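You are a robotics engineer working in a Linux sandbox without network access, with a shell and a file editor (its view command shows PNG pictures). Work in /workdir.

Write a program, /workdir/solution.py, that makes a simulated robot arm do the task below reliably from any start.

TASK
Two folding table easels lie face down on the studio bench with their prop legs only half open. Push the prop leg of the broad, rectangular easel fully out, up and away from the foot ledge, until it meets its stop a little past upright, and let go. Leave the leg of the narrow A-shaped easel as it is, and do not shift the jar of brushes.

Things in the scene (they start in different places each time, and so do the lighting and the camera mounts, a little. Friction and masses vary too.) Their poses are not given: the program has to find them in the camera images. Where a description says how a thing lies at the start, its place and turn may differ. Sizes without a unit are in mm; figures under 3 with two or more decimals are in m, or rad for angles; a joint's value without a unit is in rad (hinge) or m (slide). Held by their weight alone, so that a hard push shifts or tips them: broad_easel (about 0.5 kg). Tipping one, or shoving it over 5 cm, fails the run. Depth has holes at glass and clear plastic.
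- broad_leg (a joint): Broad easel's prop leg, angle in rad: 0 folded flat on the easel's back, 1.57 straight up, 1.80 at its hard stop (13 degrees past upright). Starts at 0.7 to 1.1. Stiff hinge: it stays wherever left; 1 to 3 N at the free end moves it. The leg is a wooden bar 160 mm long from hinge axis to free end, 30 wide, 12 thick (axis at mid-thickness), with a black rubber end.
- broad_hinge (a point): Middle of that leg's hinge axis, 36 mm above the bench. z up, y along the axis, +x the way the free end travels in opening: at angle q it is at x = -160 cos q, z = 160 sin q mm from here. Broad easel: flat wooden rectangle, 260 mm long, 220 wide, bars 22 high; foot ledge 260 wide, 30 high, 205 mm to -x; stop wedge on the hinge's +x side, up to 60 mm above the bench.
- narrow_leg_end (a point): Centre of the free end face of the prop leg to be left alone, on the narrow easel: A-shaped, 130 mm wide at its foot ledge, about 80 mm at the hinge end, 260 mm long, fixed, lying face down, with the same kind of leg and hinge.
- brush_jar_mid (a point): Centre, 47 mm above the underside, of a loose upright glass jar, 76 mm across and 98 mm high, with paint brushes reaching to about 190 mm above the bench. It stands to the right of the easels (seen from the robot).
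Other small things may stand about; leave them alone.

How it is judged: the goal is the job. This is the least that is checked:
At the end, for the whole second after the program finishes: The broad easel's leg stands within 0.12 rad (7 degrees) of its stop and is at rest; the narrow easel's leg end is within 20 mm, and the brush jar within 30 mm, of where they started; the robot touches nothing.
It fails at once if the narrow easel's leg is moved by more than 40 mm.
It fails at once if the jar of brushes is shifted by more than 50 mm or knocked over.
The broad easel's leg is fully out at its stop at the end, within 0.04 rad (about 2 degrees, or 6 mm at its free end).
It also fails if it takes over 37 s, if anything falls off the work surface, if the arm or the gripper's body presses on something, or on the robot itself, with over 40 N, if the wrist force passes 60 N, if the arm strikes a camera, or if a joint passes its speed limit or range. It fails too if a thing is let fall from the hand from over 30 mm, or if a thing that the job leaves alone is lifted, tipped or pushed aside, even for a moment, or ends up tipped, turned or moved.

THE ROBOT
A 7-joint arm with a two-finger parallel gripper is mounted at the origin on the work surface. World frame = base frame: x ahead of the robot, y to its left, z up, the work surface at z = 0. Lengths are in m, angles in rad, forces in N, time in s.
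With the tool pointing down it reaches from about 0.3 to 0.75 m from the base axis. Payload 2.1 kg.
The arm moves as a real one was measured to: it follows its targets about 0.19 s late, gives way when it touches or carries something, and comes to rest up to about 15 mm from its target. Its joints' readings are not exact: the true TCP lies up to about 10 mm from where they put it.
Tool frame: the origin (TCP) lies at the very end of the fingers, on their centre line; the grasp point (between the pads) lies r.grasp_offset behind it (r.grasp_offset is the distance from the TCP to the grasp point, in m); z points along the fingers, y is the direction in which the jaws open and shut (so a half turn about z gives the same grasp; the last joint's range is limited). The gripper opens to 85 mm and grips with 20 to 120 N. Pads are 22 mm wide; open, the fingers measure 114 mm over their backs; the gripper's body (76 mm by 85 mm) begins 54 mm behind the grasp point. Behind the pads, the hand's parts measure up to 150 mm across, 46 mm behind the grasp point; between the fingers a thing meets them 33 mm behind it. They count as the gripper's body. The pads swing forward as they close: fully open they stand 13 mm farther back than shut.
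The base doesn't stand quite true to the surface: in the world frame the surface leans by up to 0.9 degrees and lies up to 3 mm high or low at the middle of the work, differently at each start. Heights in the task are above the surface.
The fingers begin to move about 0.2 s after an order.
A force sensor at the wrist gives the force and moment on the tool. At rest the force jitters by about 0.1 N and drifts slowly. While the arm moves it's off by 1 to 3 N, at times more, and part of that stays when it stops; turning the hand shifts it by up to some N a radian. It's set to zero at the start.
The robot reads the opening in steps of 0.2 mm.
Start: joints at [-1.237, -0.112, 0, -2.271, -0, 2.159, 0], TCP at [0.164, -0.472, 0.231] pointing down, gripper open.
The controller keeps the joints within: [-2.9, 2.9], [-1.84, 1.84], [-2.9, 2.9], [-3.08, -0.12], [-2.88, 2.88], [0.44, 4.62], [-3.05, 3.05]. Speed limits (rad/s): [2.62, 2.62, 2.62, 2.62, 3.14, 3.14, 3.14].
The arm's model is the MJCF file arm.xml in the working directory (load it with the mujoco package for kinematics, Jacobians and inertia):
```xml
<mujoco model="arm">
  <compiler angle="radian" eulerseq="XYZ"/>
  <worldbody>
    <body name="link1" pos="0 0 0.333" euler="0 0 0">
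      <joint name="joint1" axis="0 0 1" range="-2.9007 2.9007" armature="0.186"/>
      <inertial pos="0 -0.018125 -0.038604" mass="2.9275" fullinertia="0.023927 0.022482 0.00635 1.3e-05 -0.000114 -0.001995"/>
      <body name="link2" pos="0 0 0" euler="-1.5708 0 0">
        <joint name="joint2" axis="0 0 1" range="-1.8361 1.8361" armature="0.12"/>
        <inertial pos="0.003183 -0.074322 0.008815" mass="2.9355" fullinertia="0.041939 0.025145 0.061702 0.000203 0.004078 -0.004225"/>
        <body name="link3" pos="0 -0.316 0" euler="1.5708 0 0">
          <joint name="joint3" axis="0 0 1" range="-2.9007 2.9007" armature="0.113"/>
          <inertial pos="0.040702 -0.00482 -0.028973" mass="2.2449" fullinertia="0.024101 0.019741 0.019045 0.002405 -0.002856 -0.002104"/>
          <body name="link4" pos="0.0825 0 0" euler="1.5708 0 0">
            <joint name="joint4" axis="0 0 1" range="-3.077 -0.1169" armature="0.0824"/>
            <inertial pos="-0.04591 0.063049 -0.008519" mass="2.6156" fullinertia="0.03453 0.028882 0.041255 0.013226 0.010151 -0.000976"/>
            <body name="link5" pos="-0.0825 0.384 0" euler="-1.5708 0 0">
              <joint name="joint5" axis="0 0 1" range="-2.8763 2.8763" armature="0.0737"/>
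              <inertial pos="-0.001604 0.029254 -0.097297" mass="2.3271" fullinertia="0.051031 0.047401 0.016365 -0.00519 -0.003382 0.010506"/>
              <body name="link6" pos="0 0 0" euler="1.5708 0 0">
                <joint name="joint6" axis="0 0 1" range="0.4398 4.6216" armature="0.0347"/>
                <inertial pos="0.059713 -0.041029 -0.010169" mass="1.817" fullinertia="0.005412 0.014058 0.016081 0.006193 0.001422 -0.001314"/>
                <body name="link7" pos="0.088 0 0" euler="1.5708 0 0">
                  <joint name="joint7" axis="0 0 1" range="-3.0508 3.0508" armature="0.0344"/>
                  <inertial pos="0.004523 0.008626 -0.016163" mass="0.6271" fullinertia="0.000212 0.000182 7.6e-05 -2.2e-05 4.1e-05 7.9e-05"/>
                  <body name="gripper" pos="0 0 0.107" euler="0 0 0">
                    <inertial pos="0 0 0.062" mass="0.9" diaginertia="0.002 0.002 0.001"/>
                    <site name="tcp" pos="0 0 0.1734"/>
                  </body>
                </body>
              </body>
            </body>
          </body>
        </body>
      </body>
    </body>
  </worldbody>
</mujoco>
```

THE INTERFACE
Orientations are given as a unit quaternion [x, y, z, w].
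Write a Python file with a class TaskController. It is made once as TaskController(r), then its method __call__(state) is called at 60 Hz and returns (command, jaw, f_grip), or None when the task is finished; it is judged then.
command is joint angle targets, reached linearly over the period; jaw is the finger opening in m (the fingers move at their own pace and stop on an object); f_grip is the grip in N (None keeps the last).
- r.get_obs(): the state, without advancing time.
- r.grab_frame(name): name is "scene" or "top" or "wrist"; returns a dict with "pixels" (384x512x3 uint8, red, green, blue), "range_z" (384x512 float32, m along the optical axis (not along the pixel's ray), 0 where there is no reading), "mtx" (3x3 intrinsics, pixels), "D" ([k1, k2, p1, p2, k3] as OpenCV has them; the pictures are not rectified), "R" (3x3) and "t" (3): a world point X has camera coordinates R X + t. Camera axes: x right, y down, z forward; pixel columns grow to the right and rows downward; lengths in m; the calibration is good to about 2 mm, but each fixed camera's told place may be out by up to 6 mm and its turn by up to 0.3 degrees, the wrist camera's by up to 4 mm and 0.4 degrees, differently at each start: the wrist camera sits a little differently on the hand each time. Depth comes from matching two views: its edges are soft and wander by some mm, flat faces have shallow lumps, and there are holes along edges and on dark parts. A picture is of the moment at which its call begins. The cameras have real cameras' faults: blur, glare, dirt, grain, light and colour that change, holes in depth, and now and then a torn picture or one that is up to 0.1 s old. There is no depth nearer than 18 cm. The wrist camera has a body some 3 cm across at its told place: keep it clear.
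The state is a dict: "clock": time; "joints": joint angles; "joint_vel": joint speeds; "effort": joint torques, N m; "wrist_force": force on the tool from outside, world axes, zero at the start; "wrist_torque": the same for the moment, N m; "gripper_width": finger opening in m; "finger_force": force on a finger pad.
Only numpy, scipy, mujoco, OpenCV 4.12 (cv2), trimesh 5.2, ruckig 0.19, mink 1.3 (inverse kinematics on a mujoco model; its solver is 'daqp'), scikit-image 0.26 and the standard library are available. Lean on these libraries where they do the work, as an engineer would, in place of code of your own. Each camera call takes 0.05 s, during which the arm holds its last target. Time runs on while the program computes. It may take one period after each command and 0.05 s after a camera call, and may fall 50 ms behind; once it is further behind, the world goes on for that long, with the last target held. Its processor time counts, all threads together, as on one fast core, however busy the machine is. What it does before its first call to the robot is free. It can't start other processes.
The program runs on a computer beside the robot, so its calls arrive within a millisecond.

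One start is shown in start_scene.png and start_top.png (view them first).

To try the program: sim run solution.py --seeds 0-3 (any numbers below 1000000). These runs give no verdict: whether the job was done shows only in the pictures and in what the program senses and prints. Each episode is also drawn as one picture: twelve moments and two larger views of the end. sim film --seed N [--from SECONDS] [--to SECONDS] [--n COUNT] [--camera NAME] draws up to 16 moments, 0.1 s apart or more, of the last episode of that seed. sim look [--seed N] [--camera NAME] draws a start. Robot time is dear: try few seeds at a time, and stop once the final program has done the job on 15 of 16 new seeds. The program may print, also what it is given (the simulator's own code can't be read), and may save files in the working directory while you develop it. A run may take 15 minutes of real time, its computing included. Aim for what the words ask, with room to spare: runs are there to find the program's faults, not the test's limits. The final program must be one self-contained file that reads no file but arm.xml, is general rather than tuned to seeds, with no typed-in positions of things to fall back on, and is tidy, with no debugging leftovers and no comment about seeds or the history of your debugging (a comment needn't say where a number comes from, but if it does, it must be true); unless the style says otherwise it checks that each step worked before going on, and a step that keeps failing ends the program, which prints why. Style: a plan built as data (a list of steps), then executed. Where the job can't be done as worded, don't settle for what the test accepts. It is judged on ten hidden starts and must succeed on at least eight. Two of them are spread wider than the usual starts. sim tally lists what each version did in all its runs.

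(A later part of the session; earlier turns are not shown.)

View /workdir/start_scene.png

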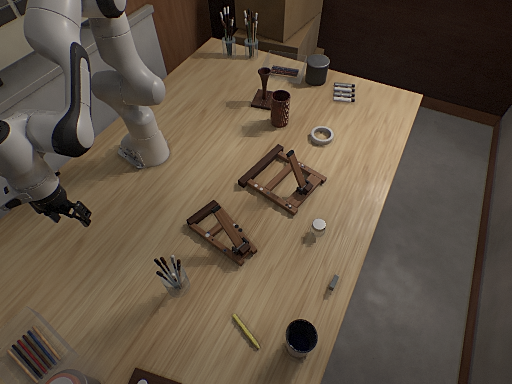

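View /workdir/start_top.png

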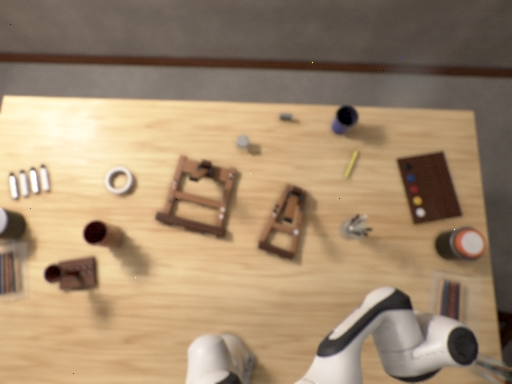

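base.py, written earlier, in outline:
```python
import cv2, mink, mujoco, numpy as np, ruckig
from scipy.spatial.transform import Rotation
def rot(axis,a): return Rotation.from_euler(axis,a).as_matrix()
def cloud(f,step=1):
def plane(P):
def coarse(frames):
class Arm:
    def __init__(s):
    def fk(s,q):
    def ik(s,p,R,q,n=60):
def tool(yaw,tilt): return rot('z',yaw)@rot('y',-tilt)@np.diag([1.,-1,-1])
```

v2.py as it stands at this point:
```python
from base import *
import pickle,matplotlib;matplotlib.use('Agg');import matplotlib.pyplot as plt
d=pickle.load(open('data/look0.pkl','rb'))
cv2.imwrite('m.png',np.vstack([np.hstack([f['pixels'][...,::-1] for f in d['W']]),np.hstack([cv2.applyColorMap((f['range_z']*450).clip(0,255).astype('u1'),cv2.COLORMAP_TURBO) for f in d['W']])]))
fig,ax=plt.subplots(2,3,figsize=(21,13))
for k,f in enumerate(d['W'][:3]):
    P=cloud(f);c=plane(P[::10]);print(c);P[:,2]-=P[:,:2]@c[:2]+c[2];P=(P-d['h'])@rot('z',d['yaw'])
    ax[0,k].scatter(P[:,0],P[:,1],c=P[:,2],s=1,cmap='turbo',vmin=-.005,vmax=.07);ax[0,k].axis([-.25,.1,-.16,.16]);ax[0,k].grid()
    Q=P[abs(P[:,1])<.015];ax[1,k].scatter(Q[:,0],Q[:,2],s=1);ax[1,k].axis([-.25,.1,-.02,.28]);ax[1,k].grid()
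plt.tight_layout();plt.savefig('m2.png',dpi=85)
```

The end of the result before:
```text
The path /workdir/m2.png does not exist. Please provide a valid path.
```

```bash
cd /workdir; cat > plot.py <<'E'
import numpy as np,cv2
def canvas(ax,size=(640,560),grid=(.05,.05)):
    I=np.full((size[1],size[0],3),255,'u1')
    to=lambda x,y:(np.round((np.asarray(x)-ax[0])/(ax[1]-ax[0])*size[0]).astype(int),np.round((ax[3]-np.asarray(y))/(ax[3]-ax[2])*size[1]).astype(int))
    def fin():
        for x in np.arange(np.ceil(ax[0]/grid[0]),ax[1]/grid[0])*grid[0]:
            u=int(to(x,0)[0]);I[::3,min(u,size[0]-1)]=120;cv2.putText(I,'%.3g'%x,(u+2,size[1]-4),0,.4,(0,0,0))
        for y in np.arange(np.ceil(ax[2]/grid[1]),ax[3]/grid[1])*grid[1]:
            v=int(to(0,y)[1]);I[min(v,size[1]-1),::3]=120;cv2.putText(I,'%.3g'%y,(2,v-2),0,.4,(0,0,0))
        return I
    return I,to,fin
def scat(x,y,c,ax,size=(640,560),grid=(.05,.05)):
    I,to,fin=canvas(ax,size,grid);u,v=to(x,y);k=(u>=0)&(v>=0)&(u<size[0]-1)&(v<size[1]-1)
    C=np.zeros((len(x),3),'u1') if c is None else cv2.applyColorMap((c*255).clip(0,255).astype('u1')[:,None],cv2.COLORMAP_TURBO)[:,0]
    for a in(0,1):
        for b in(0,1):I[v[k]+a,u[k]+b]=C[k]
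    return fin()
def lines(x,Y,ax,size,grid):
    I,to,fin=canvas(ax,size,grid)
    for y,c in zip(Y,[(0,0,255),(0,160,0),(255,0,0),(0,0,0),(200,0,200)]):cv2.polylines(I,[np.stack(to(x,y),-1).astype('i4')],False,c)
    return fin()
E
cat > v2.py <<'E'
from base import *
from plot import *
import pickle
d=pickle.load(open('data/look0.pkl','rb'))
cv2.imwrite('m.png',np.vstack([np.hstack([f['pixels'][...,::-1] for f in d['W']]),np.hstack([cv2.applyColorMap((f['range_z']*450).clip(0,255).astype('u1'),cv2.COLORMAP_TURBO) for f in d['W']])]))
o=[]
for k,f in enumerate(d['W'][:3]):
    P=cloud(f);c=plane(P[::10]);print(c);P[:,2]-=P[:,:2]@c[:2]+c[2];P=(P-d['h'])@rot('z',d['yaw']);P=P[np.argsort(P[:,2])]
    Q=P[abs(P[:,1])<.015]
    o.append(np.vstack([scat(P[:,0],P[:,1],(P[:,2]+.005)/.07,[-.24,.08,-.14,.14]),scat(Q[:,0],Q[:,2],None,[-.24,.08,-.02,.26])]))
cv2.imwrite('m2.png',np.hstack(o))
E
python3 v2.py
```

View /workdir/m.png

View /workdir/m2.png

```text
[ 0.00066923 -0.02839047  0.00089908]
[ 0.00484945 -0.02409091 -0.00041834]
[-0.00505611 -0.03193535  0.0013977 ]
```

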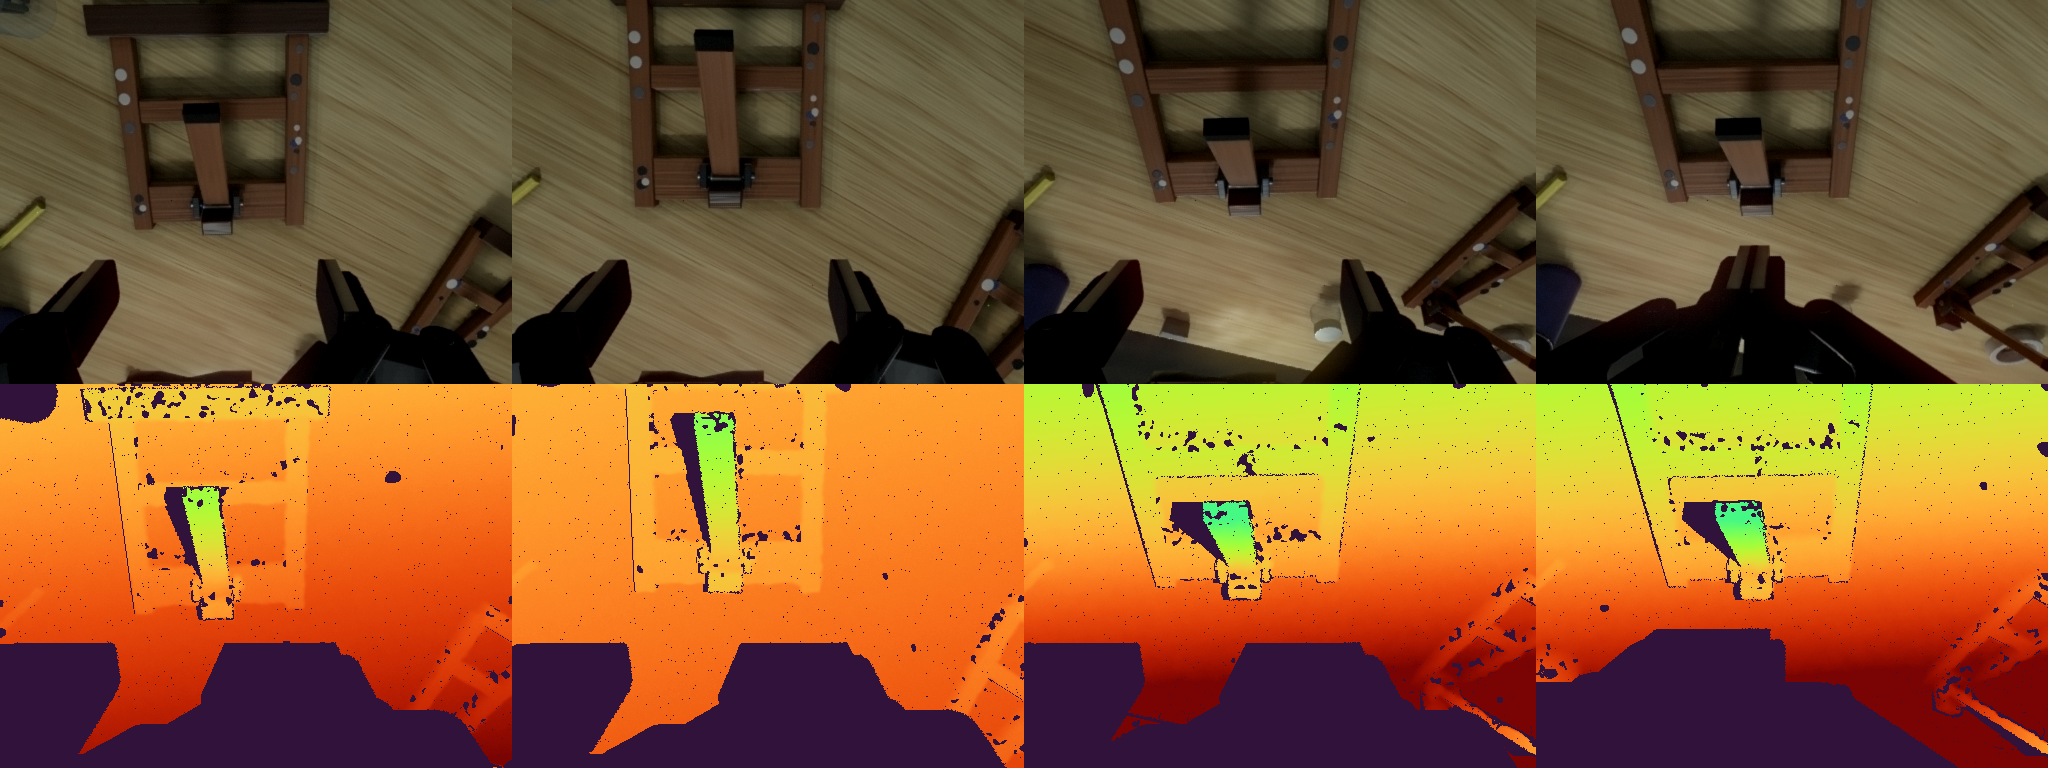

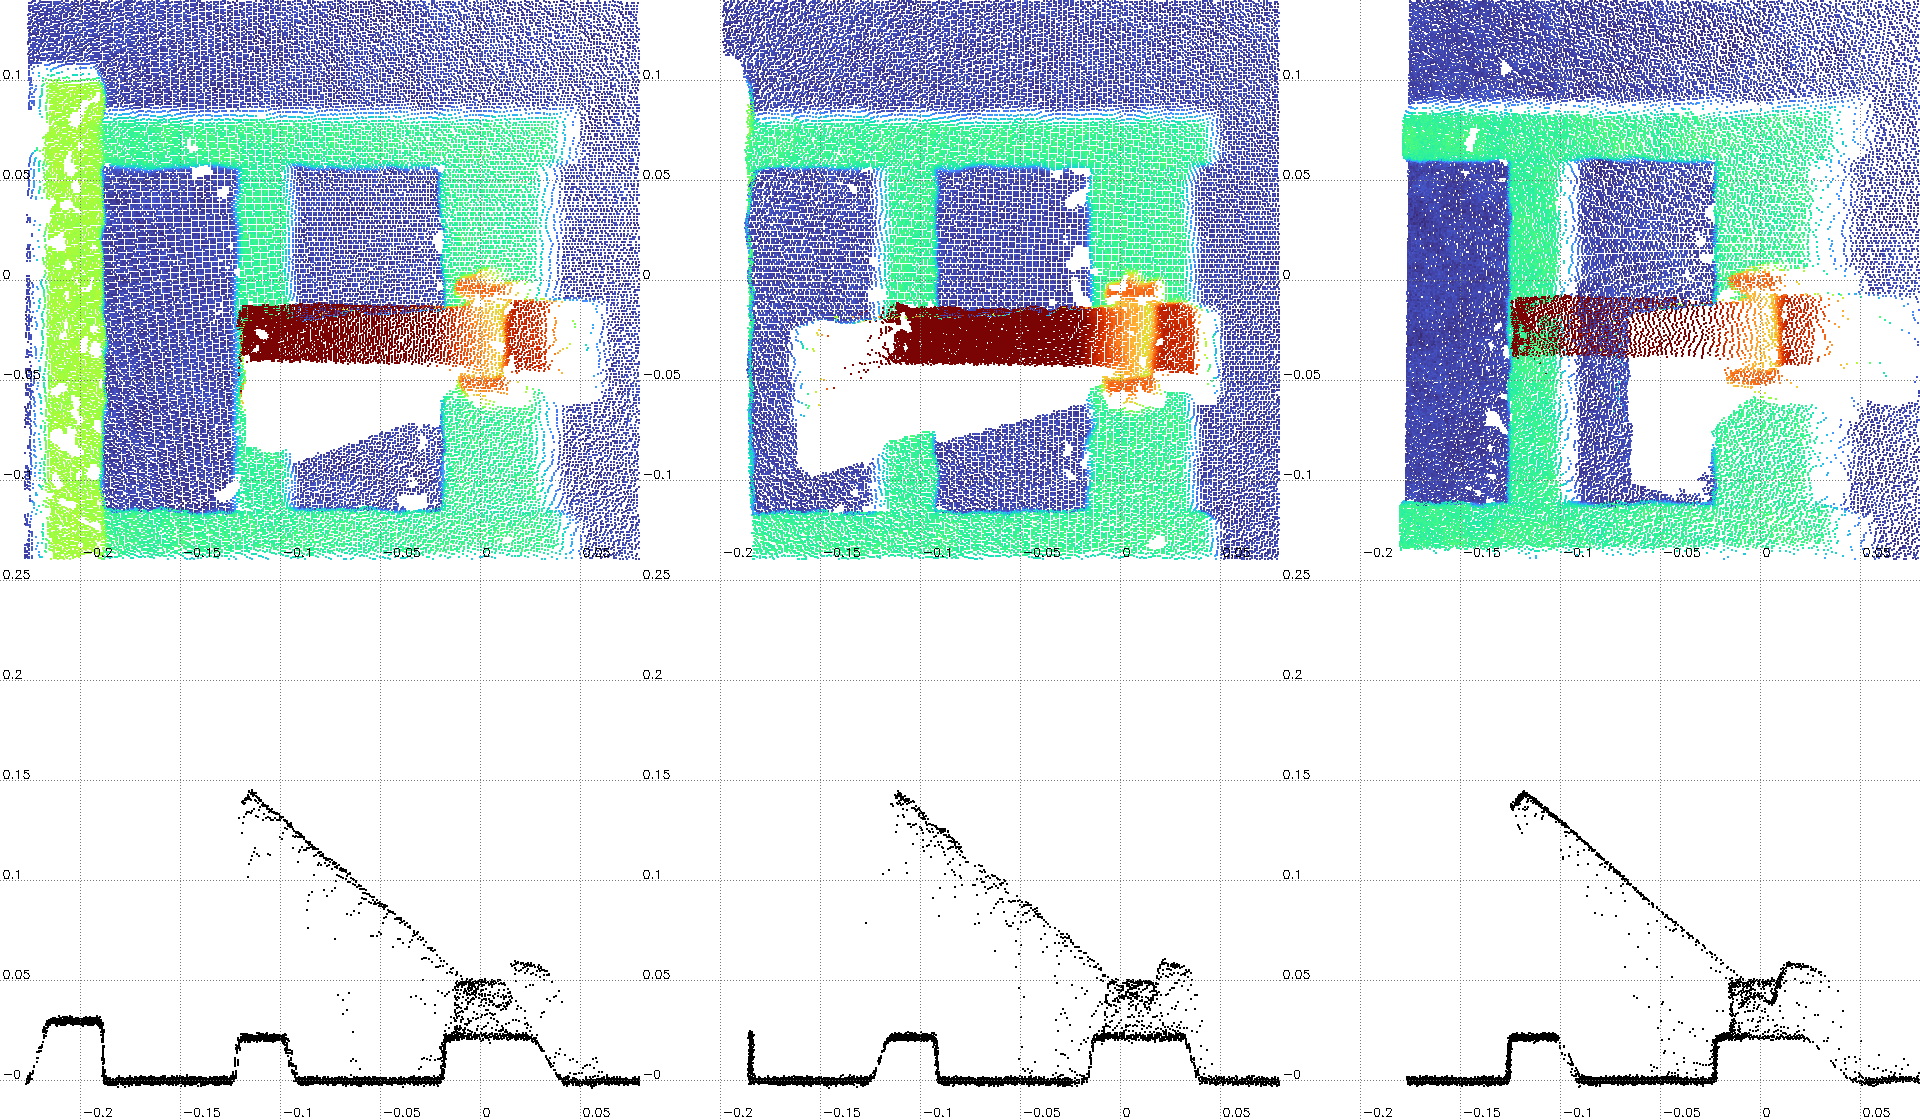

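```bash
cd /workdir; cat > solution.py <<'E'
"""Push the prop leg of the broad easel out to its stop.

The fixed cameras find the easel and the wrist camera measures it. The shut fingers then
swing the leg along its arc, the angle still missing is measured, and only that much more
is pushed, because the easel is loose and would slide or tip under a blind push.

Easel frame: origin on the bench under the middle of the hinge, x the way the leg opens,
y along the hinge, z normal to the bench.
"""
from collections import deque
from dataclasses import dataclass
from typing import Callable, Optional

import cv2
import mink
import mujoco
import numpy as np
import ruckig
from scipy.optimize import least_squares
from scipy.spatial.transform import Rotation

cv2.setNumThreads(1)

# The easel. Bars are (centre x, centre y, half length in x, half length in y).
HINGE_HEIGHT = 0.036
LEG_LENGTH = 0.160
LEG_HALF_THICKNESS = 0.006
STOP_ANGLE = 1.80
BARS = np.array([
    [-0.205, 0.0, 0.015, 0.130],
    [-0.110, 0.0, 0.013, 0.100],
    [0.005, 0.0, 0.025, 0.100],
    [-0.085, 0.0975, 0.125, 0.0125],
    [-0.085, -0.0975, 0.125, 0.0125],
])
EASEL_MIDDLE_X = -0.085

# The robot.
DT = 1 / 60
LAG_TICKS = 11
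PAD_HALF_WIDTH = 0.011
GRIP_FORCE = 20.0
JOINT_MARGIN = 0.1
ELBOW_FOLD_LIMIT = -2.75

# The push.
TRAVEL_HEIGHT = 0.33
TILTS = (0.4, 0.3, 0.2, 0.1, 0.0)
STAND_OFF = 0.022
SWING_ANGLE = 1.66
SWING_SPEED = 0.04
SEAT_SPEED = 0.015
SEAT_OVERTRAVEL = 0.003
ANGLE_TOLERANCE = 0.02
FORCE_LIMIT = 12.0
SHIFT_LIMIT = 0.03
ATTEMPTS = 3
DEADLINE = 33.0


class StepFailed(Exception):
    """A step's check did not hold."""


def rot(axis, angle):
    return Rotation.from_euler(axis, angle).as_matrix()


@dataclass
class Pose:
    """Place and turn of the easel frame in the world."""
    origin: np.ndarray
    axes: np.ndarray

    def to_world(self, points):
        return np.asarray(points) @ self.axes.T + self.origin

    def to_local(self, points):
        return (np.asarray(points) - self.origin) @ self.axes

    def tool(self, tilt):
        """Tool axes: jaws along the hinge, fingers down and leaning by tilt towards +x."""
        return self.axes @ rot("y", -tilt) @ np.diag([1.0, -1.0, -1.0])


# ---------------------------------------------------------------------------- perception

def point_cloud(frame, stride=1):
    depth = frame["range_z"][::stride, ::stride]
    rows, cols = np.nonzero(depth > 0)
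    if len(rows) < 1000:
        raise StepFailed("the depth picture is empty")
    pixels = np.column_stack([cols, rows])[:, None] * float(stride)
    rays = cv2.undistortPoints(pixels, np.asarray(frame["mtx"]), np.asarray(frame["D"]))[:, 0]
    z = depth[rows, cols][:, None]
    return (np.hstack([rays * z, z]) - frame["t"]) @ frame["R"]


def fit_bench(points):
    """Coefficients (a, b, c) of the bench, z = a x + b y + c."""
    points = points[abs(points[:, 2]) < 0.05][::5]
    if len(points) < 200:
        raise StepFailed("the bench is not in view")
    design = np.column_stack([points[:, :2], np.ones(len(points))])
    plane = np.array([0.0, 0.0, np.percentile(points[:, 2], 35)])
    for band in (0.012, 0.008, 0.005, 0.004, 0.003):
        near = abs(design @ plane - points[:, 2]) < band
        plane = np.linalg.lstsq(design[near], points[near, 2], rcond=None)[0]
    return plane


def bar_distance(xy):
    """Signed distance from points of the easel's plane to its bars, negative inside."""
    d = abs(xy[..., None, :] - BARS[:, :2]) - BARS[:, 2:]
    return d.max(axis=-1).min(axis=-1)


def find_easel(frames):
    """Rough pose of the broad easel: its outline matched to a height map of the bench."""
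    cell, corner, shape = 0.005, np.array([0.1, -0.75]), (170, 300)
    total, count = np.zeros(shape), np.zeros(shape)
    for frame in frames:
        points = point_cloud(frame)
        points = points[(points[:, 0] > 0.15) & (points[:, 0] < 0.85) & (abs(points[:, 1]) < 0.7)]
        plane = fit_bench(points)
        height = points[:, 2] - points[:, :2] @ plane[:2] - plane[2]
        low = height < 0.045
        cells = tuple(((points[low, :2] - corner) / cell).astype(int).T)
        np.add.at(total, cells, np.clip(height[low] / 0.02, 0, 1) - 0.5)
        np.add.at(count, cells, 1)
    raised = (total / np.maximum(count, 1)).astype(np.float32)

    half = 40
    grid = np.stack(np.mgrid[-half:half + 1, -half:half + 1], axis=-1) * cell
    on_bar = bar_distance(grid + [EASEL_MIDDLE_X, 0]) < 0
    off_bar = (abs(grid) < 0.145).all(axis=-1) & ~on_bar
    outline = (on_bar / on_bar.sum() - off_bar / off_bar.sum()).astype(np.float32)
    matches = []
    for degrees in range(-180, 180, 3):
        turn = cv2.getRotationMatrix2D((half, half), degrees, 1.0)
        scores = cv2.matchTemplate(raised, cv2.warpAffine(outline, turn, outline.shape), cv2.TM_CCORR)
        _, score, _, (col, row) = cv2.minMaxLoc(scores)
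        matches.append((score, degrees, row, col))
    score, degrees, row, col = max(matches)
    if score < 0.45:
        raise StepFailed(f"nothing on the bench looks like the broad easel (match {score:.2f})")
    axes = rot("z", np.radians(degrees))
    middle = np.append(corner + (np.array([row, col]) + half + 0.5) * cell, 0.0)
    return Pose(middle - EASEL_MIDDLE_X * axes[:, 0], axes)


def fit_easel(points, guess):
    """Refine the easel's pose, so that raised points lie on its bars and bench points do not."""
    a, b, c = fit_bench(points[np.linalg.norm(points - guess.origin, axis=1) < 0.3])
    normal = np.array([-a, -b, 1.0]) / np.linalg.norm([a, b, 1.0])
    lean = Rotation.align_vectors([normal], [guess.axes[:, 2]])[0].as_matrix()
    x, y = guess.origin[:2]
    level = Pose(np.array([x, y, a * x + b * y + c]), lean @ guess.axes)

    local = level.to_local(points)
    local = local[(abs(local[:, :2] - [EASEL_MIDDLE_X, 0]) < 0.17).all(axis=1)]
    on_top = local[(local[:, 2] > 0.017) & (local[:, 2] < 0.034), :2]
    on_bench = local[abs(local[:, 2]) < 0.005, :2]
    if min(len(on_top), len(on_bench)) < 300:
        raise StepFailed("the easel's frame is not in the wrist camera's view")

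    def distance(xy, shift):
        return bar_distance((xy - shift[:2]) @ rot("z", shift[2])[:2, :2])

    def misfit(shift, tops, bench):
        return np.concatenate([np.maximum(distance(tops, shift) + 0.001, 0),
                               np.minimum(distance(bench, shift) - 0.001, 0)])

    shift = np.zeros(3)
    for scale, band in ((0.01, 0.05), (0.002, 0.008)):
        near = [xy[abs(distance(xy, shift)) < band] for xy in (on_top, on_bench)]
        near = [xy[::1 + len(xy) // 1200] for xy in near]
        shift = least_squares(misfit, shift, args=near, loss="cauchy", f_scale=scale,
                              x_scale=[0.01, 0.01, 0.1], max_nfev=25, xtol=1e-3).x
    if np.mean(distance(on_top, shift) < 0.003) < 0.7 or np.mean(distance(on_bench, shift) > -0.003) < 0.95:
        raise StepFailed("the wrist camera's picture does not fit the broad easel")
    return Pose(level.to_world([*shift[:2], 0.0]), level.axes @ rot("z", shift[2]))


def leg_angle(points, easel, camera):
    """The leg's angle, from the points on whichever face is turned to the camera."""
    x, y, z = (easel.to_local(points) - [0, 0, HINGE_HEIGHT]).T
    radius, bearing = np.hypot(x, z), np.arctan2(z, -x)
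    on_leg = ((abs(y) < 0.009) & (radius > 0.06) & (radius < LEG_LENGTH + 0.005)
              & (bearing > 0.3) & (bearing < STOP_ANGLE + 0.3))
    if on_leg.sum() < 20:
        raise StepFailed("the leg is not in the wrist camera's view")
    radius, bearing = radius[on_leg], bearing[on_leg]
    cx, _, cz = easel.to_local(camera) - [0, 0, HINGE_HEIGHT]
    side = np.sign(np.arctan2(cz, -cx) - np.median(bearing))
    return float(np.median(bearing - side * np.arcsin(LEG_HALF_THICKNESS / radius)))


# -------------------------------------------------------------------------------- motion

def push_point(angle, tilt, gap=0.0):
    """TCP, in the easel frame, at which the fingers' front is gap short of the leg's underside.

    While the leg is flatter than the fingers, its end rides on their front; once it is steeper,
    their tip bears on its underside. The overlap shrinks at first and then grows, so that the
    rubbing first helps to lift the leg and later holds the easel down on the bench.
    """
    overlap = np.interp(angle, [0.6, 1.15, STOP_ANGLE], [0.026, 0.018, 0.028])
    along_leg = np.array([-np.cos(angle), 0, np.sin(angle)])
    opening = np.array([np.sin(angle), 0, np.cos(angle)])
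    edge = [0, 0, HINGE_HEIGHT] + LEG_LENGTH * along_leg - LEG_HALF_THICKNESS * opening
    slope = max(angle, np.pi / 2 - tilt)
    tip = edge + overlap * np.array([np.cos(slope), 0, -np.sin(slope)])
    return tip - PAD_HALF_WIDTH * np.array([np.cos(tilt), 0, np.sin(tilt)]) - [gap, 0, 0]


def profile(start, goal, speed, acceleration):
    """Jerk-limited samples, one per period, from start to goal."""
    n = len(start)
    request = ruckig.InputParameter(n)
    request.current_position, request.target_position = list(start), list(goal)
    request.max_velocity = [speed] * n
    request.max_acceleration = [acceleration] * n
    request.max_jerk = [6 * acceleration] * n
    trajectory = ruckig.Trajectory(n)
    ruckig.Ruckig(n).calculate(request, trajectory)
    times = np.minimum(np.arange(DT, trajectory.duration + DT, DT), trajectory.duration)
    return [np.array(trajectory.at_time(t)[0]) for t in times]


class Arm:
    """Kinematics, and moves as generators of one joint command per period."""

    def __init__(self):
        model = mujoco.MjModel.from_xml_path("arm.xml")
        self.low, self.high = (model.jnt_range + [JOINT_MARGIN, -JOINT_MARGIN]).T
        self.low[3] = ELBOW_FOLD_LIMIT
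        self.config = mink.Configuration(model)
        self.reach = mink.FrameTask("tcp", "site", 1.0, 0.3, lm_damping=1e-3)
        self.elbow_up = mink.PostureTask(model, cost=[0, 0, 0.01, 0, 0, 0, 0])
        self.elbow_up.set_target(np.zeros(7))
        self.state = None
        self.goal = None
        self.history = None
        self.trim = np.zeros(7)

    def update(self, state):
        self.state = state
        if self.goal is None:
            self.goal = np.array(state["joints"])
            self.history = deque([self.goal] * LAG_TICKS, maxlen=LAG_TICKS)

    def forward(self, joints):
        self.config.update(joints)
        tcp = self.config.get_transform_frame_to_world("tcp", "site")
        return tcp.translation(), tcp.rotation().as_matrix()

    def inverse(self, position, axes, seed):
        """Joints for a tool pose, or None if it is out of comfortable reach."""
        self.config.update(seed)
        self.reach.set_target(mink.SE3.from_rotation_and_translation(mink.SO3.from_matrix(axes), position))
        for _ in range(40):
            step = mink.solve_ik(self.config, [self.reach, self.elbow_up], 1.0, "daqp", 1e-6)
            size = abs(step).max()
            self.config.integrate_inplace(step, 0.3 / max(size, 0.3))
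            if size < 1e-3:
                break
        joints = self.config.q.copy()
        arrived = np.linalg.norm(self.reach.compute_error(self.config)) < 0.003
        return joints if arrived and (joints > self.low).all() and (joints < self.high).all() else None

    def solve(self, position, axes):
        joints = self.inverse(position, axes, self.goal)
        if joints is None:
            raise StepFailed(f"{np.round(position, 3)} is out of reach")
        return joints

    def command(self, goal, gain=0.0):
        """The command for a goal; gain integrates away the error that joint friction leaves."""
        error = self.history[0] - self.state["joints"]
        self.trim = np.clip(self.trim + gain * DT * error, -0.05, 0.05)
        self.history.append(goal)
        self.goal = goal
        return goal + self.trim

    def hold(self, seconds, gain=0.0):
        for _ in range(round(seconds / DT)):
            yield self.command(self.goal, gain)

    def move(self, position, axes):
        """A quick move through free space."""
        for joints in profile(self.goal, self.solve(position, axes), 1.2, 3.0):
            yield self.command(joints)

    def trace(self, points, axes, speed, force_limit=np.inf):
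        """Follow a line through points closely, giving up if the wrist force grows too much."""
        points = np.vstack([self.forward(self.goal)[0], points])
        lengths = np.append(0, np.cumsum(np.linalg.norm(np.diff(points, axis=0), axis=1)))
        unloaded = np.array(self.state["wrist_force"])
        for (s,) in profile([0.0], lengths[-1:], speed, 4 * speed):
            force = np.linalg.norm(self.state["wrist_force"] - unloaded)
            if force > force_limit:
                raise StepFailed(f"the fingers met a force of {force:.0f} N")
            position = np.array([np.interp(s, lengths, column) for column in points.T])
            yield self.command(self.solve(position, axes), gain=2.0)

    def tcp(self):
        return self.forward(self.state["joints"])[0]


# ---------------------------------------------------------------------------------- task

@dataclass
class Step:
    """One entry of the plan. If it fails, the plan goes on from the step named by retry_from."""
    name: str
    run: Callable
    retry_from: Optional[str] = None


class TaskController:
    def __init__(self, r):
        self.robot = r
        self.arm = Arm()
        self.easel = None
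        self.first_seen = None
        self.angle = None
        self.tilt = None
        self.plan = [
            Step("find easel", self.survey, retry_from="find easel"),
            Step("rise", self.rise),
            Step("inspect easel", self.inspect, retry_from="inspect easel"),
            Step("choose tilt", self.choose_tilt),
            Step("get behind leg", self.approach, retry_from="inspect easel"),
            Step("swing leg", self.swing, retry_from="inspect easel"),
            Step("seat leg", self.seat, retry_from="inspect easel"),
            Step("let go", self.let_go),
            Step("check leg", self.check, retry_from="get behind leg"),
            Step("withdraw", self.withdraw),
        ]
        self.commands = self.execute()

    def __call__(self, state):
        self.arm.update(state)
        command = next(self.commands, None)
        return None if command is None else (command, 0.0, GRIP_FORCE)

    def execute(self):
        names = [step.name for step in self.plan]
        failures = dict.fromkeys(names, 0)
        index = 0
        while index < len(self.plan):
            step = self.plan[index]
            try:
                yield from step.run()
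                index += 1
            except StepFailed as reason:
                print(f"{step.name}: {reason}")
                failures[step.name] += 1
                if step.retry_from is None or failures[step.name] >= ATTEMPTS:
                    print(f"gave up at '{step.name}'")
                    return
                index = names.index(step.retry_from)
        print(f"done: the leg stands at {self.angle:.3f} rad")

    def measure(self):
        frame = self.robot.grab_frame("wrist")
        points = point_cloud(frame, stride=2)
        self.easel = fit_easel(points, self.easel)
        self.angle = leg_angle(points, self.easel, -frame["R"].T @ frame["t"])

    def survey(self):
        yield from self.arm.hold(0.1)
        self.easel = find_easel([self.robot.grab_frame(name) for name in ("top", "scene")])

    def rise(self):
        position, axes = self.arm.forward(self.arm.goal)
        yield from self.arm.move([*position[:2], TRAVEL_HEIGHT], axes)

    def inspect(self):
        yield from self.arm.move(self.easel.to_world([-0.05, 0, 0.3]), self.easel.tool(-0.05))
        yield from self.arm.hold(0.6)
        self.measure()

    def choose_tilt(self):
        for tilt in TILTS:
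            ends = [push_point(self.angle, tilt, STAND_OFF), push_point(STOP_ANGLE + 0.1, tilt)]
            if all(self.arm.inverse(self.easel.to_world(p), self.easel.tool(tilt), self.arm.goal) is not None
                   for p in ends):
                self.tilt = tilt
                return
            yield from self.arm.hold(DT)
        raise StepFailed("the leg's arc is out of reach")

    def approach(self):
        start, axes = push_point(self.angle, self.tilt, STAND_OFF), self.easel.tool(self.tilt)
        yield from self.arm.move(self.easel.to_world(start + [0, 0, 0.07]), axes)
        yield from self.arm.trace(self.easel.to_world([start]), axes, 0.08, FORCE_LIMIT)
        yield from self.arm.hold(0.3, gain=2.0)

    def swing(self):
        arc = [push_point(a, self.tilt) for a in np.linspace(self.angle, max(self.angle, SWING_ANGLE), 30)]
        yield from self.arm.trace(self.easel.to_world(arc), self.easel.tool(self.tilt), SWING_SPEED, FORCE_LIMIT)
        yield from self.arm.hold(0.5)
        self.measure()

    def seat(self):
        rest = push_point(STOP_ANGLE, self.tilt, -SEAT_OVERTRAVEL) - push_point(self.angle, self.tilt)
        position, axes = self.arm.forward(self.arm.goal)
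        yield from self.arm.trace([position + self.easel.axes @ rest], axes, SEAT_SPEED, FORCE_LIMIT)
        yield from self.arm.hold(0.5)
        self.measure()

    def let_go(self):
        position, axes = self.arm.forward(self.arm.goal)
        yield from self.arm.trace([position - 0.03 * self.easel.axes[:, 0]], axes, 0.05)
        yield from self.arm.hold(0.5)

    def check(self):
        yield from self.arm.hold(0.1)
        self.measure()

    def withdraw(self):
        yield from self.inspect()
E
cat > devtail.py <<'E'

import pickle as _p, glob as _g, time as _t
_Base=TaskController
class TaskController(_Base):
    def __init__(s,r):
        s.L=[];s.F=[];s.M=[];me=s
        class R:
            def grab_frame(_,n):
                f=r.grab_frame(n);me.F.append((n,me.arm.state['clock'],f));return f
        super().__init__(R())
    def measure(s,*a):
        g=s.easel;out=super().measure(*a)
        s.M.append((s.arm.state['clock'],g.origin,g.axes,s.easel.origin,s.easel.axes,s.angle,len(s.F)-1))
        print('t %.1f q %.3f'%(s.arm.state['clock'],s.angle),'hinge',s.easel.origin.round(4),'yaw %.3f'%np.arctan2(s.easel.axes[1,0],s.easel.axes[0,0]),'tilt',s.tilt,'tcp',s.easel.to_local(s.arm.tcp()).round(4))
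        return out
    def __call__(s,st):
        c=super().__call__(st)
        if c is None:
            n=len(_g.glob('data/run*'));print('log',n);_p.dump(dict(L=s.L,F=s.F,M=s.M),open('data/run%d.pkl'%n,'wb'))
        else: s.L.append((st,s.arm.goal,c[0]))
        return c
E
cat > t1.py <<'E'
from solution import *
import pickle,time
for k in range(4):
    d=pickle.load(open(f'data/start{k}.pkl','rb'));t=time.time();e=find_easel([d['top'],d['scene']]);print(e.origin,np.arctan2(e.axes[1,0],e.axes[0,0]),time.time()-t)
d=pickle.load(open('data/look0.pkl','rb'));g=find_easel(d['F'])
for f in d['W']:
    t=time.time();P=point_cloud(f,2);e=fit_easel(P,g);print(e.origin,np.arctan2(e.axes[1,0],e.axes[0,0]),leg_angle(P,e,-f['R'].T@f['t']),time.time()-t)
E
python3 t1.py
```

```text
[ 0.52111216 -0.22        0.        ] 0.5235987755982988 1.4637985229492188
[0.60760408 0.01739592 0.        ] -0.7853981633974484 0.37465858459472656
[ 0.6583398  -0.12376644  0.        ] -0.3141592653589793 0.8898873329162598
[0.58645351 0.17920307 0.        ] -0.15707963267948966 2.6987264156341553
[ 0.53649859 -0.23992795  0.00807241] 0.5243655398397714 0.7081745830831825 0.217881441116333
[ 0.54012494 -0.23856403  0.00792536] 0.523290078566516 0.7089009303397582 0.24695158004760742
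[ 0.53162633 -0.23897867  0.00628595] 0.522187252459673 0.7042059976560844 0.18543744087219238
[ 0.53163123 -0.23887643  0.00631651] 0.5224902141661734 0.7025533140967306 0.19585418701171875
```

```bash
cd /workdir; OMP_NUM_THREADS=1 OPENBLAS_NUM_THREADS=1 python3 t1.py; cat solution.py devtail.py > dev.py; sim run dev.py --seeds 1
cat > pl.py <<'E'
import sys,pickle
from solution import *
from plot import *
o=[];A=Arm()
for n in sys.argv[1:]:
    d=pickle.load(open(f'data/run{n}.pkl','rb'));e=Pose(d['M'][0][3],d['M'][0][4])
    t=np.array([l[0]['clock'] for l in d['L']]);F=np.array([l[0]['wrist_force'] for l in d['L']])@e.axes
    P=e.to_local([A.forward(l[0]['joints'])[0] for l in d['L']]);G=e.to_local([A.forward(l[1])[0] for l in d['L']])
    o.append(np.hstack([lines(t,F.T,[5,t[-1],-7,7],(900,330),(1,1)),lines(t,[*P.T,G[:,0],G[:,2]],[5,t[-1],-.2,.25],(900,330),(1,.05))]))
cv2.imwrite('m.png',np.vstack(o))
E
python3 pl.py 0
```

View /workdir/m.png

```text
[ 0.52111216 -0.22        0.        ] 0.5235987755982988 0.510730504989624
[0.60760408 0.01739592 0.        ] -0.7853981633974484 0.45407891273498535
[ 0.6583398  -0.12376644  0.        ] -0.3141592653589793 0.49935126304626465
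[0.58645351 0.17920307 0.        ] -0.15707963267948966 0.47811245918273926
[ 0.53649859 -0.23992795  0.00807241] 0.5243655398397714 0.7081745830831825 0.21686100959777832
[ 0.54012494 -0.23856403  0.00792536] 0.523290078566516 0.7089009303397582 0.23799562454223633
[ 0.53162633 -0.23897867  0.00628595] 0.522187252459673 0.7042059976560844 0.17811107635498047
[ 0.53163123 -0.23887643  0.00631651] 0.5224902141661734 0.7025533140967306 0.20686721801757812
seed 1: stopped at 0.20 s: the program stopped with an error, or used up its computing time (0.2 s)
  peaks (forces smoothed over 0.04 s; joint_speed as a share of its limit): {'wrist_N': 0.05, 'joint_speed': 0.0}
  printed:
    Traceback (most recent call last):
      File "/workdir/dev.py", line 441, in __call__
        c=super().__call__(st)
      File "/workdir/dev.py", line 345, in __call__
        command = next(self.commands, None)
      File "/workdir/dev.py", line 355, in execute
        yield from step.run()
      File "/workdir/dev.py", line 378, in rise
        yield from self.arm.move([*position[:2], TRAVEL_HEIGHT], axes)
      File "/workdir/dev.py", line 292, in move
        for joints in profile(self.goal, self.solve(position, axes), 1.2, 3.0):
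                                         ~~~~~~~~~~^^^^^^^^^^^^^^^^
      File "/workdir/dev.py", line 273, in solve
        joints = self.inverse(position, axes, self.goal)
      File "/workdir/dev.py", line 261, in inverse
        self.reach.set_target(mink.SE3.from_rotation_and_translation(mink.SO3.from_matrix(axes), position))
                              ~~~~~~~~~~~~~~~~~~~~~~~~~~~~~~~~~~~~~~^^^^^^^^^^^^^^^^^^^^^^^^^^^^^^^^^^^^^^
    AttributeError: 'list' object has no attribute 'shape'
1 run
Traceback (most recent call last):
  File "/workdir/pl.py", line 6, in <module>
    d=pickle.load(open(f'data/run{n}.pkl','rb'));e=Pose(d['M'][0][3],d['M'][0][4])
                  ~~~~^^^^^^^^^^^^^^^^^^^^^^^^^
FileNotFoundError: [Errno 2] No such file or directory: 'data/run0.pkl'
```

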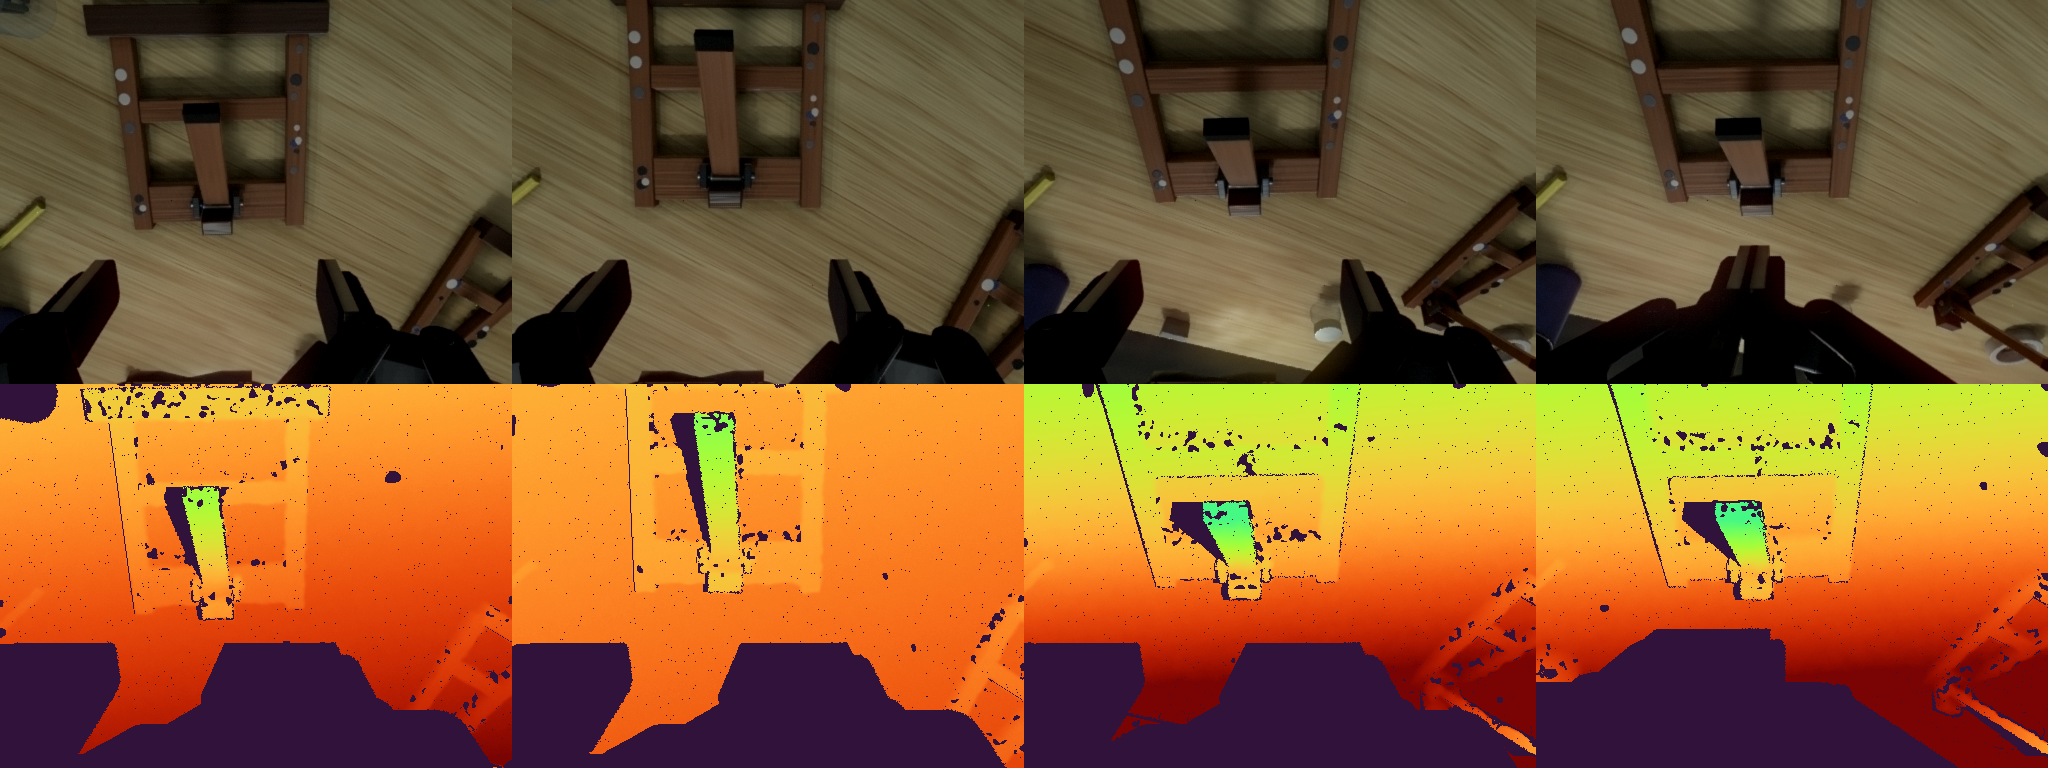

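```bash
cd /workdir; sed -i 's/self.arm.move(\[\*position\[:2\], TRAVEL_HEIGHT\], axes)/self.arm.move(np.append(position[:2], TRAVEL_HEIGHT), axes)/' solution.py; cat solution.py devtail.py > dev.py; sim run dev.py --seeds 1; python3 pl.py 0
```

```text
seed 1: ran (18.77 s, 0.05 s of it while the program computed)
  peaks (forces smoothed over 0.04 s; joint_speed as a share of its limit): {'wrist_N': 3.45, 'joint_speed': 0.38}
  printed:
    t 3.0 q 0.706 hinge [ 0.5372 -0.2401  0.008 ] yaw 0.523 tilt None tcp [-0.0581  0.0264  0.2892]
    t 10.9 q 1.587 hinge [ 0.545  -0.233   0.0071] yaw 0.543 tilt 0.4 tcp [-1.330e-02  1.000e-04  1.654e-01]
    t 14.0 q 1.797 hinge [ 0.5458 -0.2329  0.0075] yaw 0.542 tilt 0.4 tcp [ 0.0153 -0.0028  0.1611]
    t 15.7 q 1.797 hinge [ 0.5448 -0.2325  0.0071] yaw 0.544 tilt 0.4 tcp [-0.0144 -0.008   0.1572]
    t 17.4 q 1.795 hinge [ 0.5481 -0.2359  0.0078] yaw 0.543 tilt 0.4 tcp [-0.0522  0.0031  0.2977]
    done: the leg stands at 1.795 rad
    log 0
seed 1 drawn, picture: /workdir/pics/film_7_1.png
1 run
```

View /workdir/m.png

View /workdir/pics/film_7_1.png

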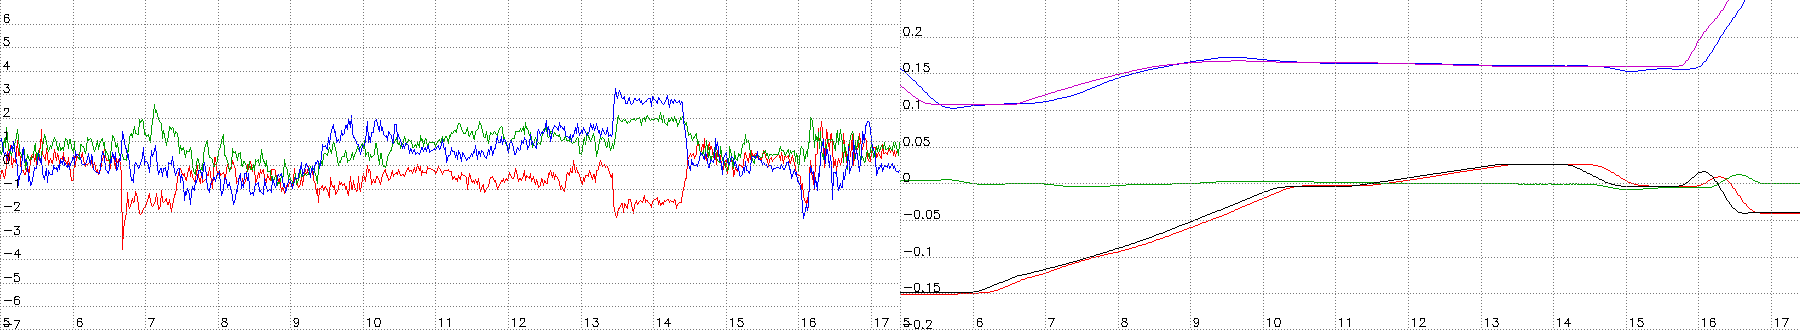

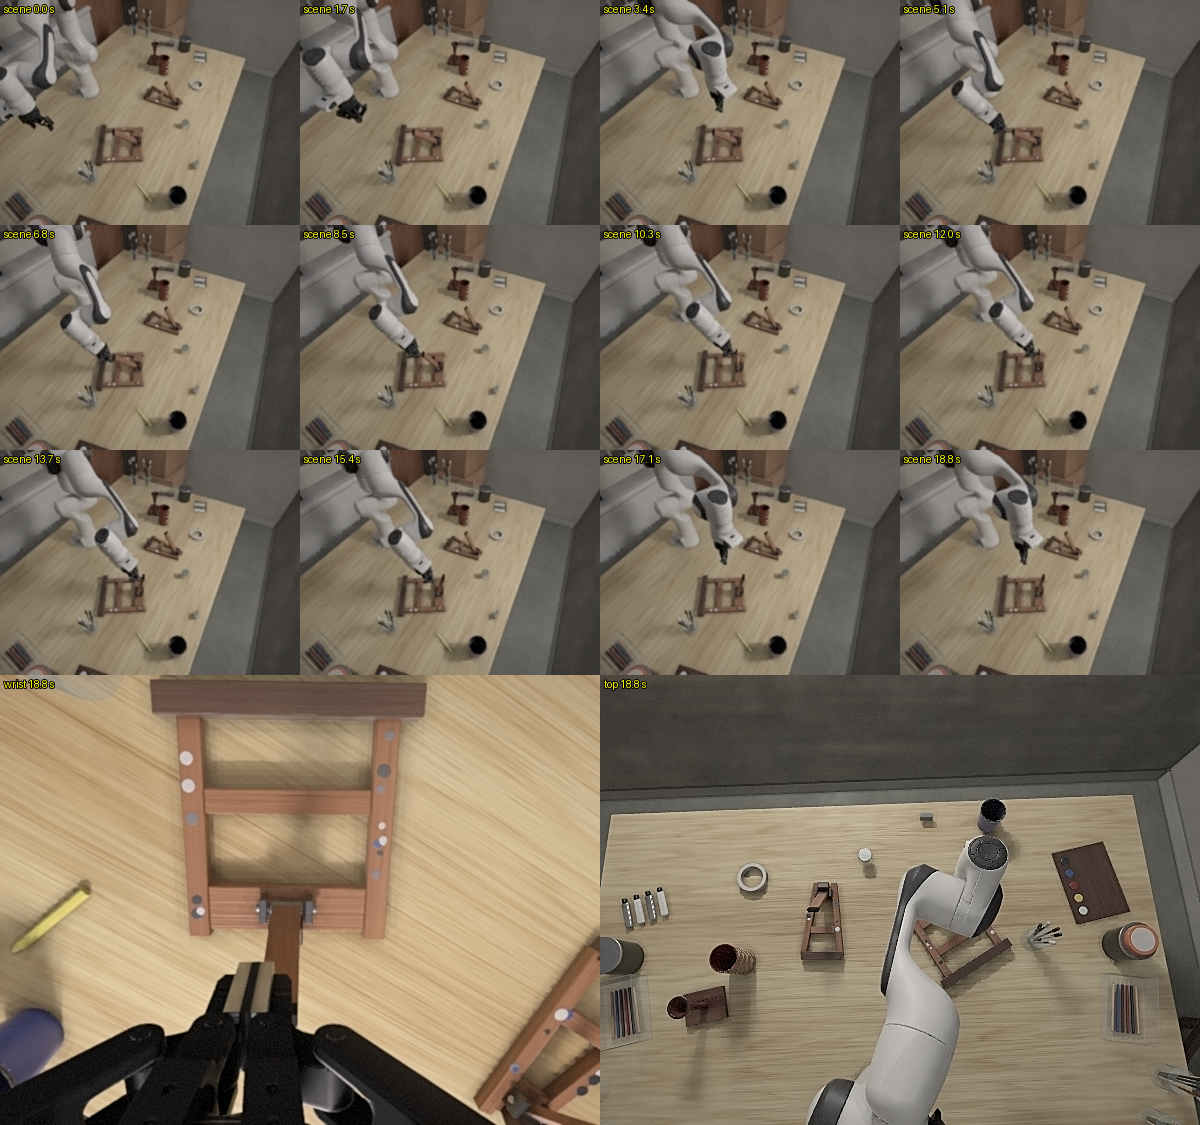

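```bash
cd /workdir; cat > fr.py <<'E'
import sys,pickle
from solution import *
from plot import *
d=pickle.load(open(f'data/run{sys.argv[1]}.pkl','rb'));L=d['L']
t=np.array([l[0]['clock'] for l in L]);Q=np.array([l[0]['joints'] for l in L]);G=np.array([l[1] for l in L]);C=np.array([l[2] for l in L]);V=np.array([l[0]['joint_vel'] for l in L])
o=[]
for j in range(7):
    o.append(lines(t,[C[:,j]-Q[:,j],np.interp(t-.19,t,G[:,j])-Q[:,j],V[:,j]*.19,C[:,j]-G[:,j]],[3,t[-1],-.06,.06],(1400,190),(1,.02)))
    k=(abs(V[:,j])>.01)&(abs(V[:,j])<.3)&(t>5)&(t<t[-1]-2);print(j,k.sum(),np.linalg.lstsq(np.c_[V[k,j],np.sign(V[k,j]),np.ones(k.sum())],(C-Q)[k,j],rcond=None)[0])
cv2.imwrite('m.png',np.vstack(o))
E
python3 fr.py 0
```

View /workdir/m.png

```text
0 465 [0.23714386 0.00660812 0.00564794]
1 346 [ 0.15727264  0.02069101 -0.00079023]
2 6 [ 0.09556155  0.00087619 -0.00087619]
3 446 [0.30895261 0.01144483 0.00247549]
4 235 [0.21983983 0.01970644 0.00049983]
5 238 [ 0.20367954  0.02108903 -0.00831573]
6 437 [0.22738259 0.02166688 0.00572892]
```

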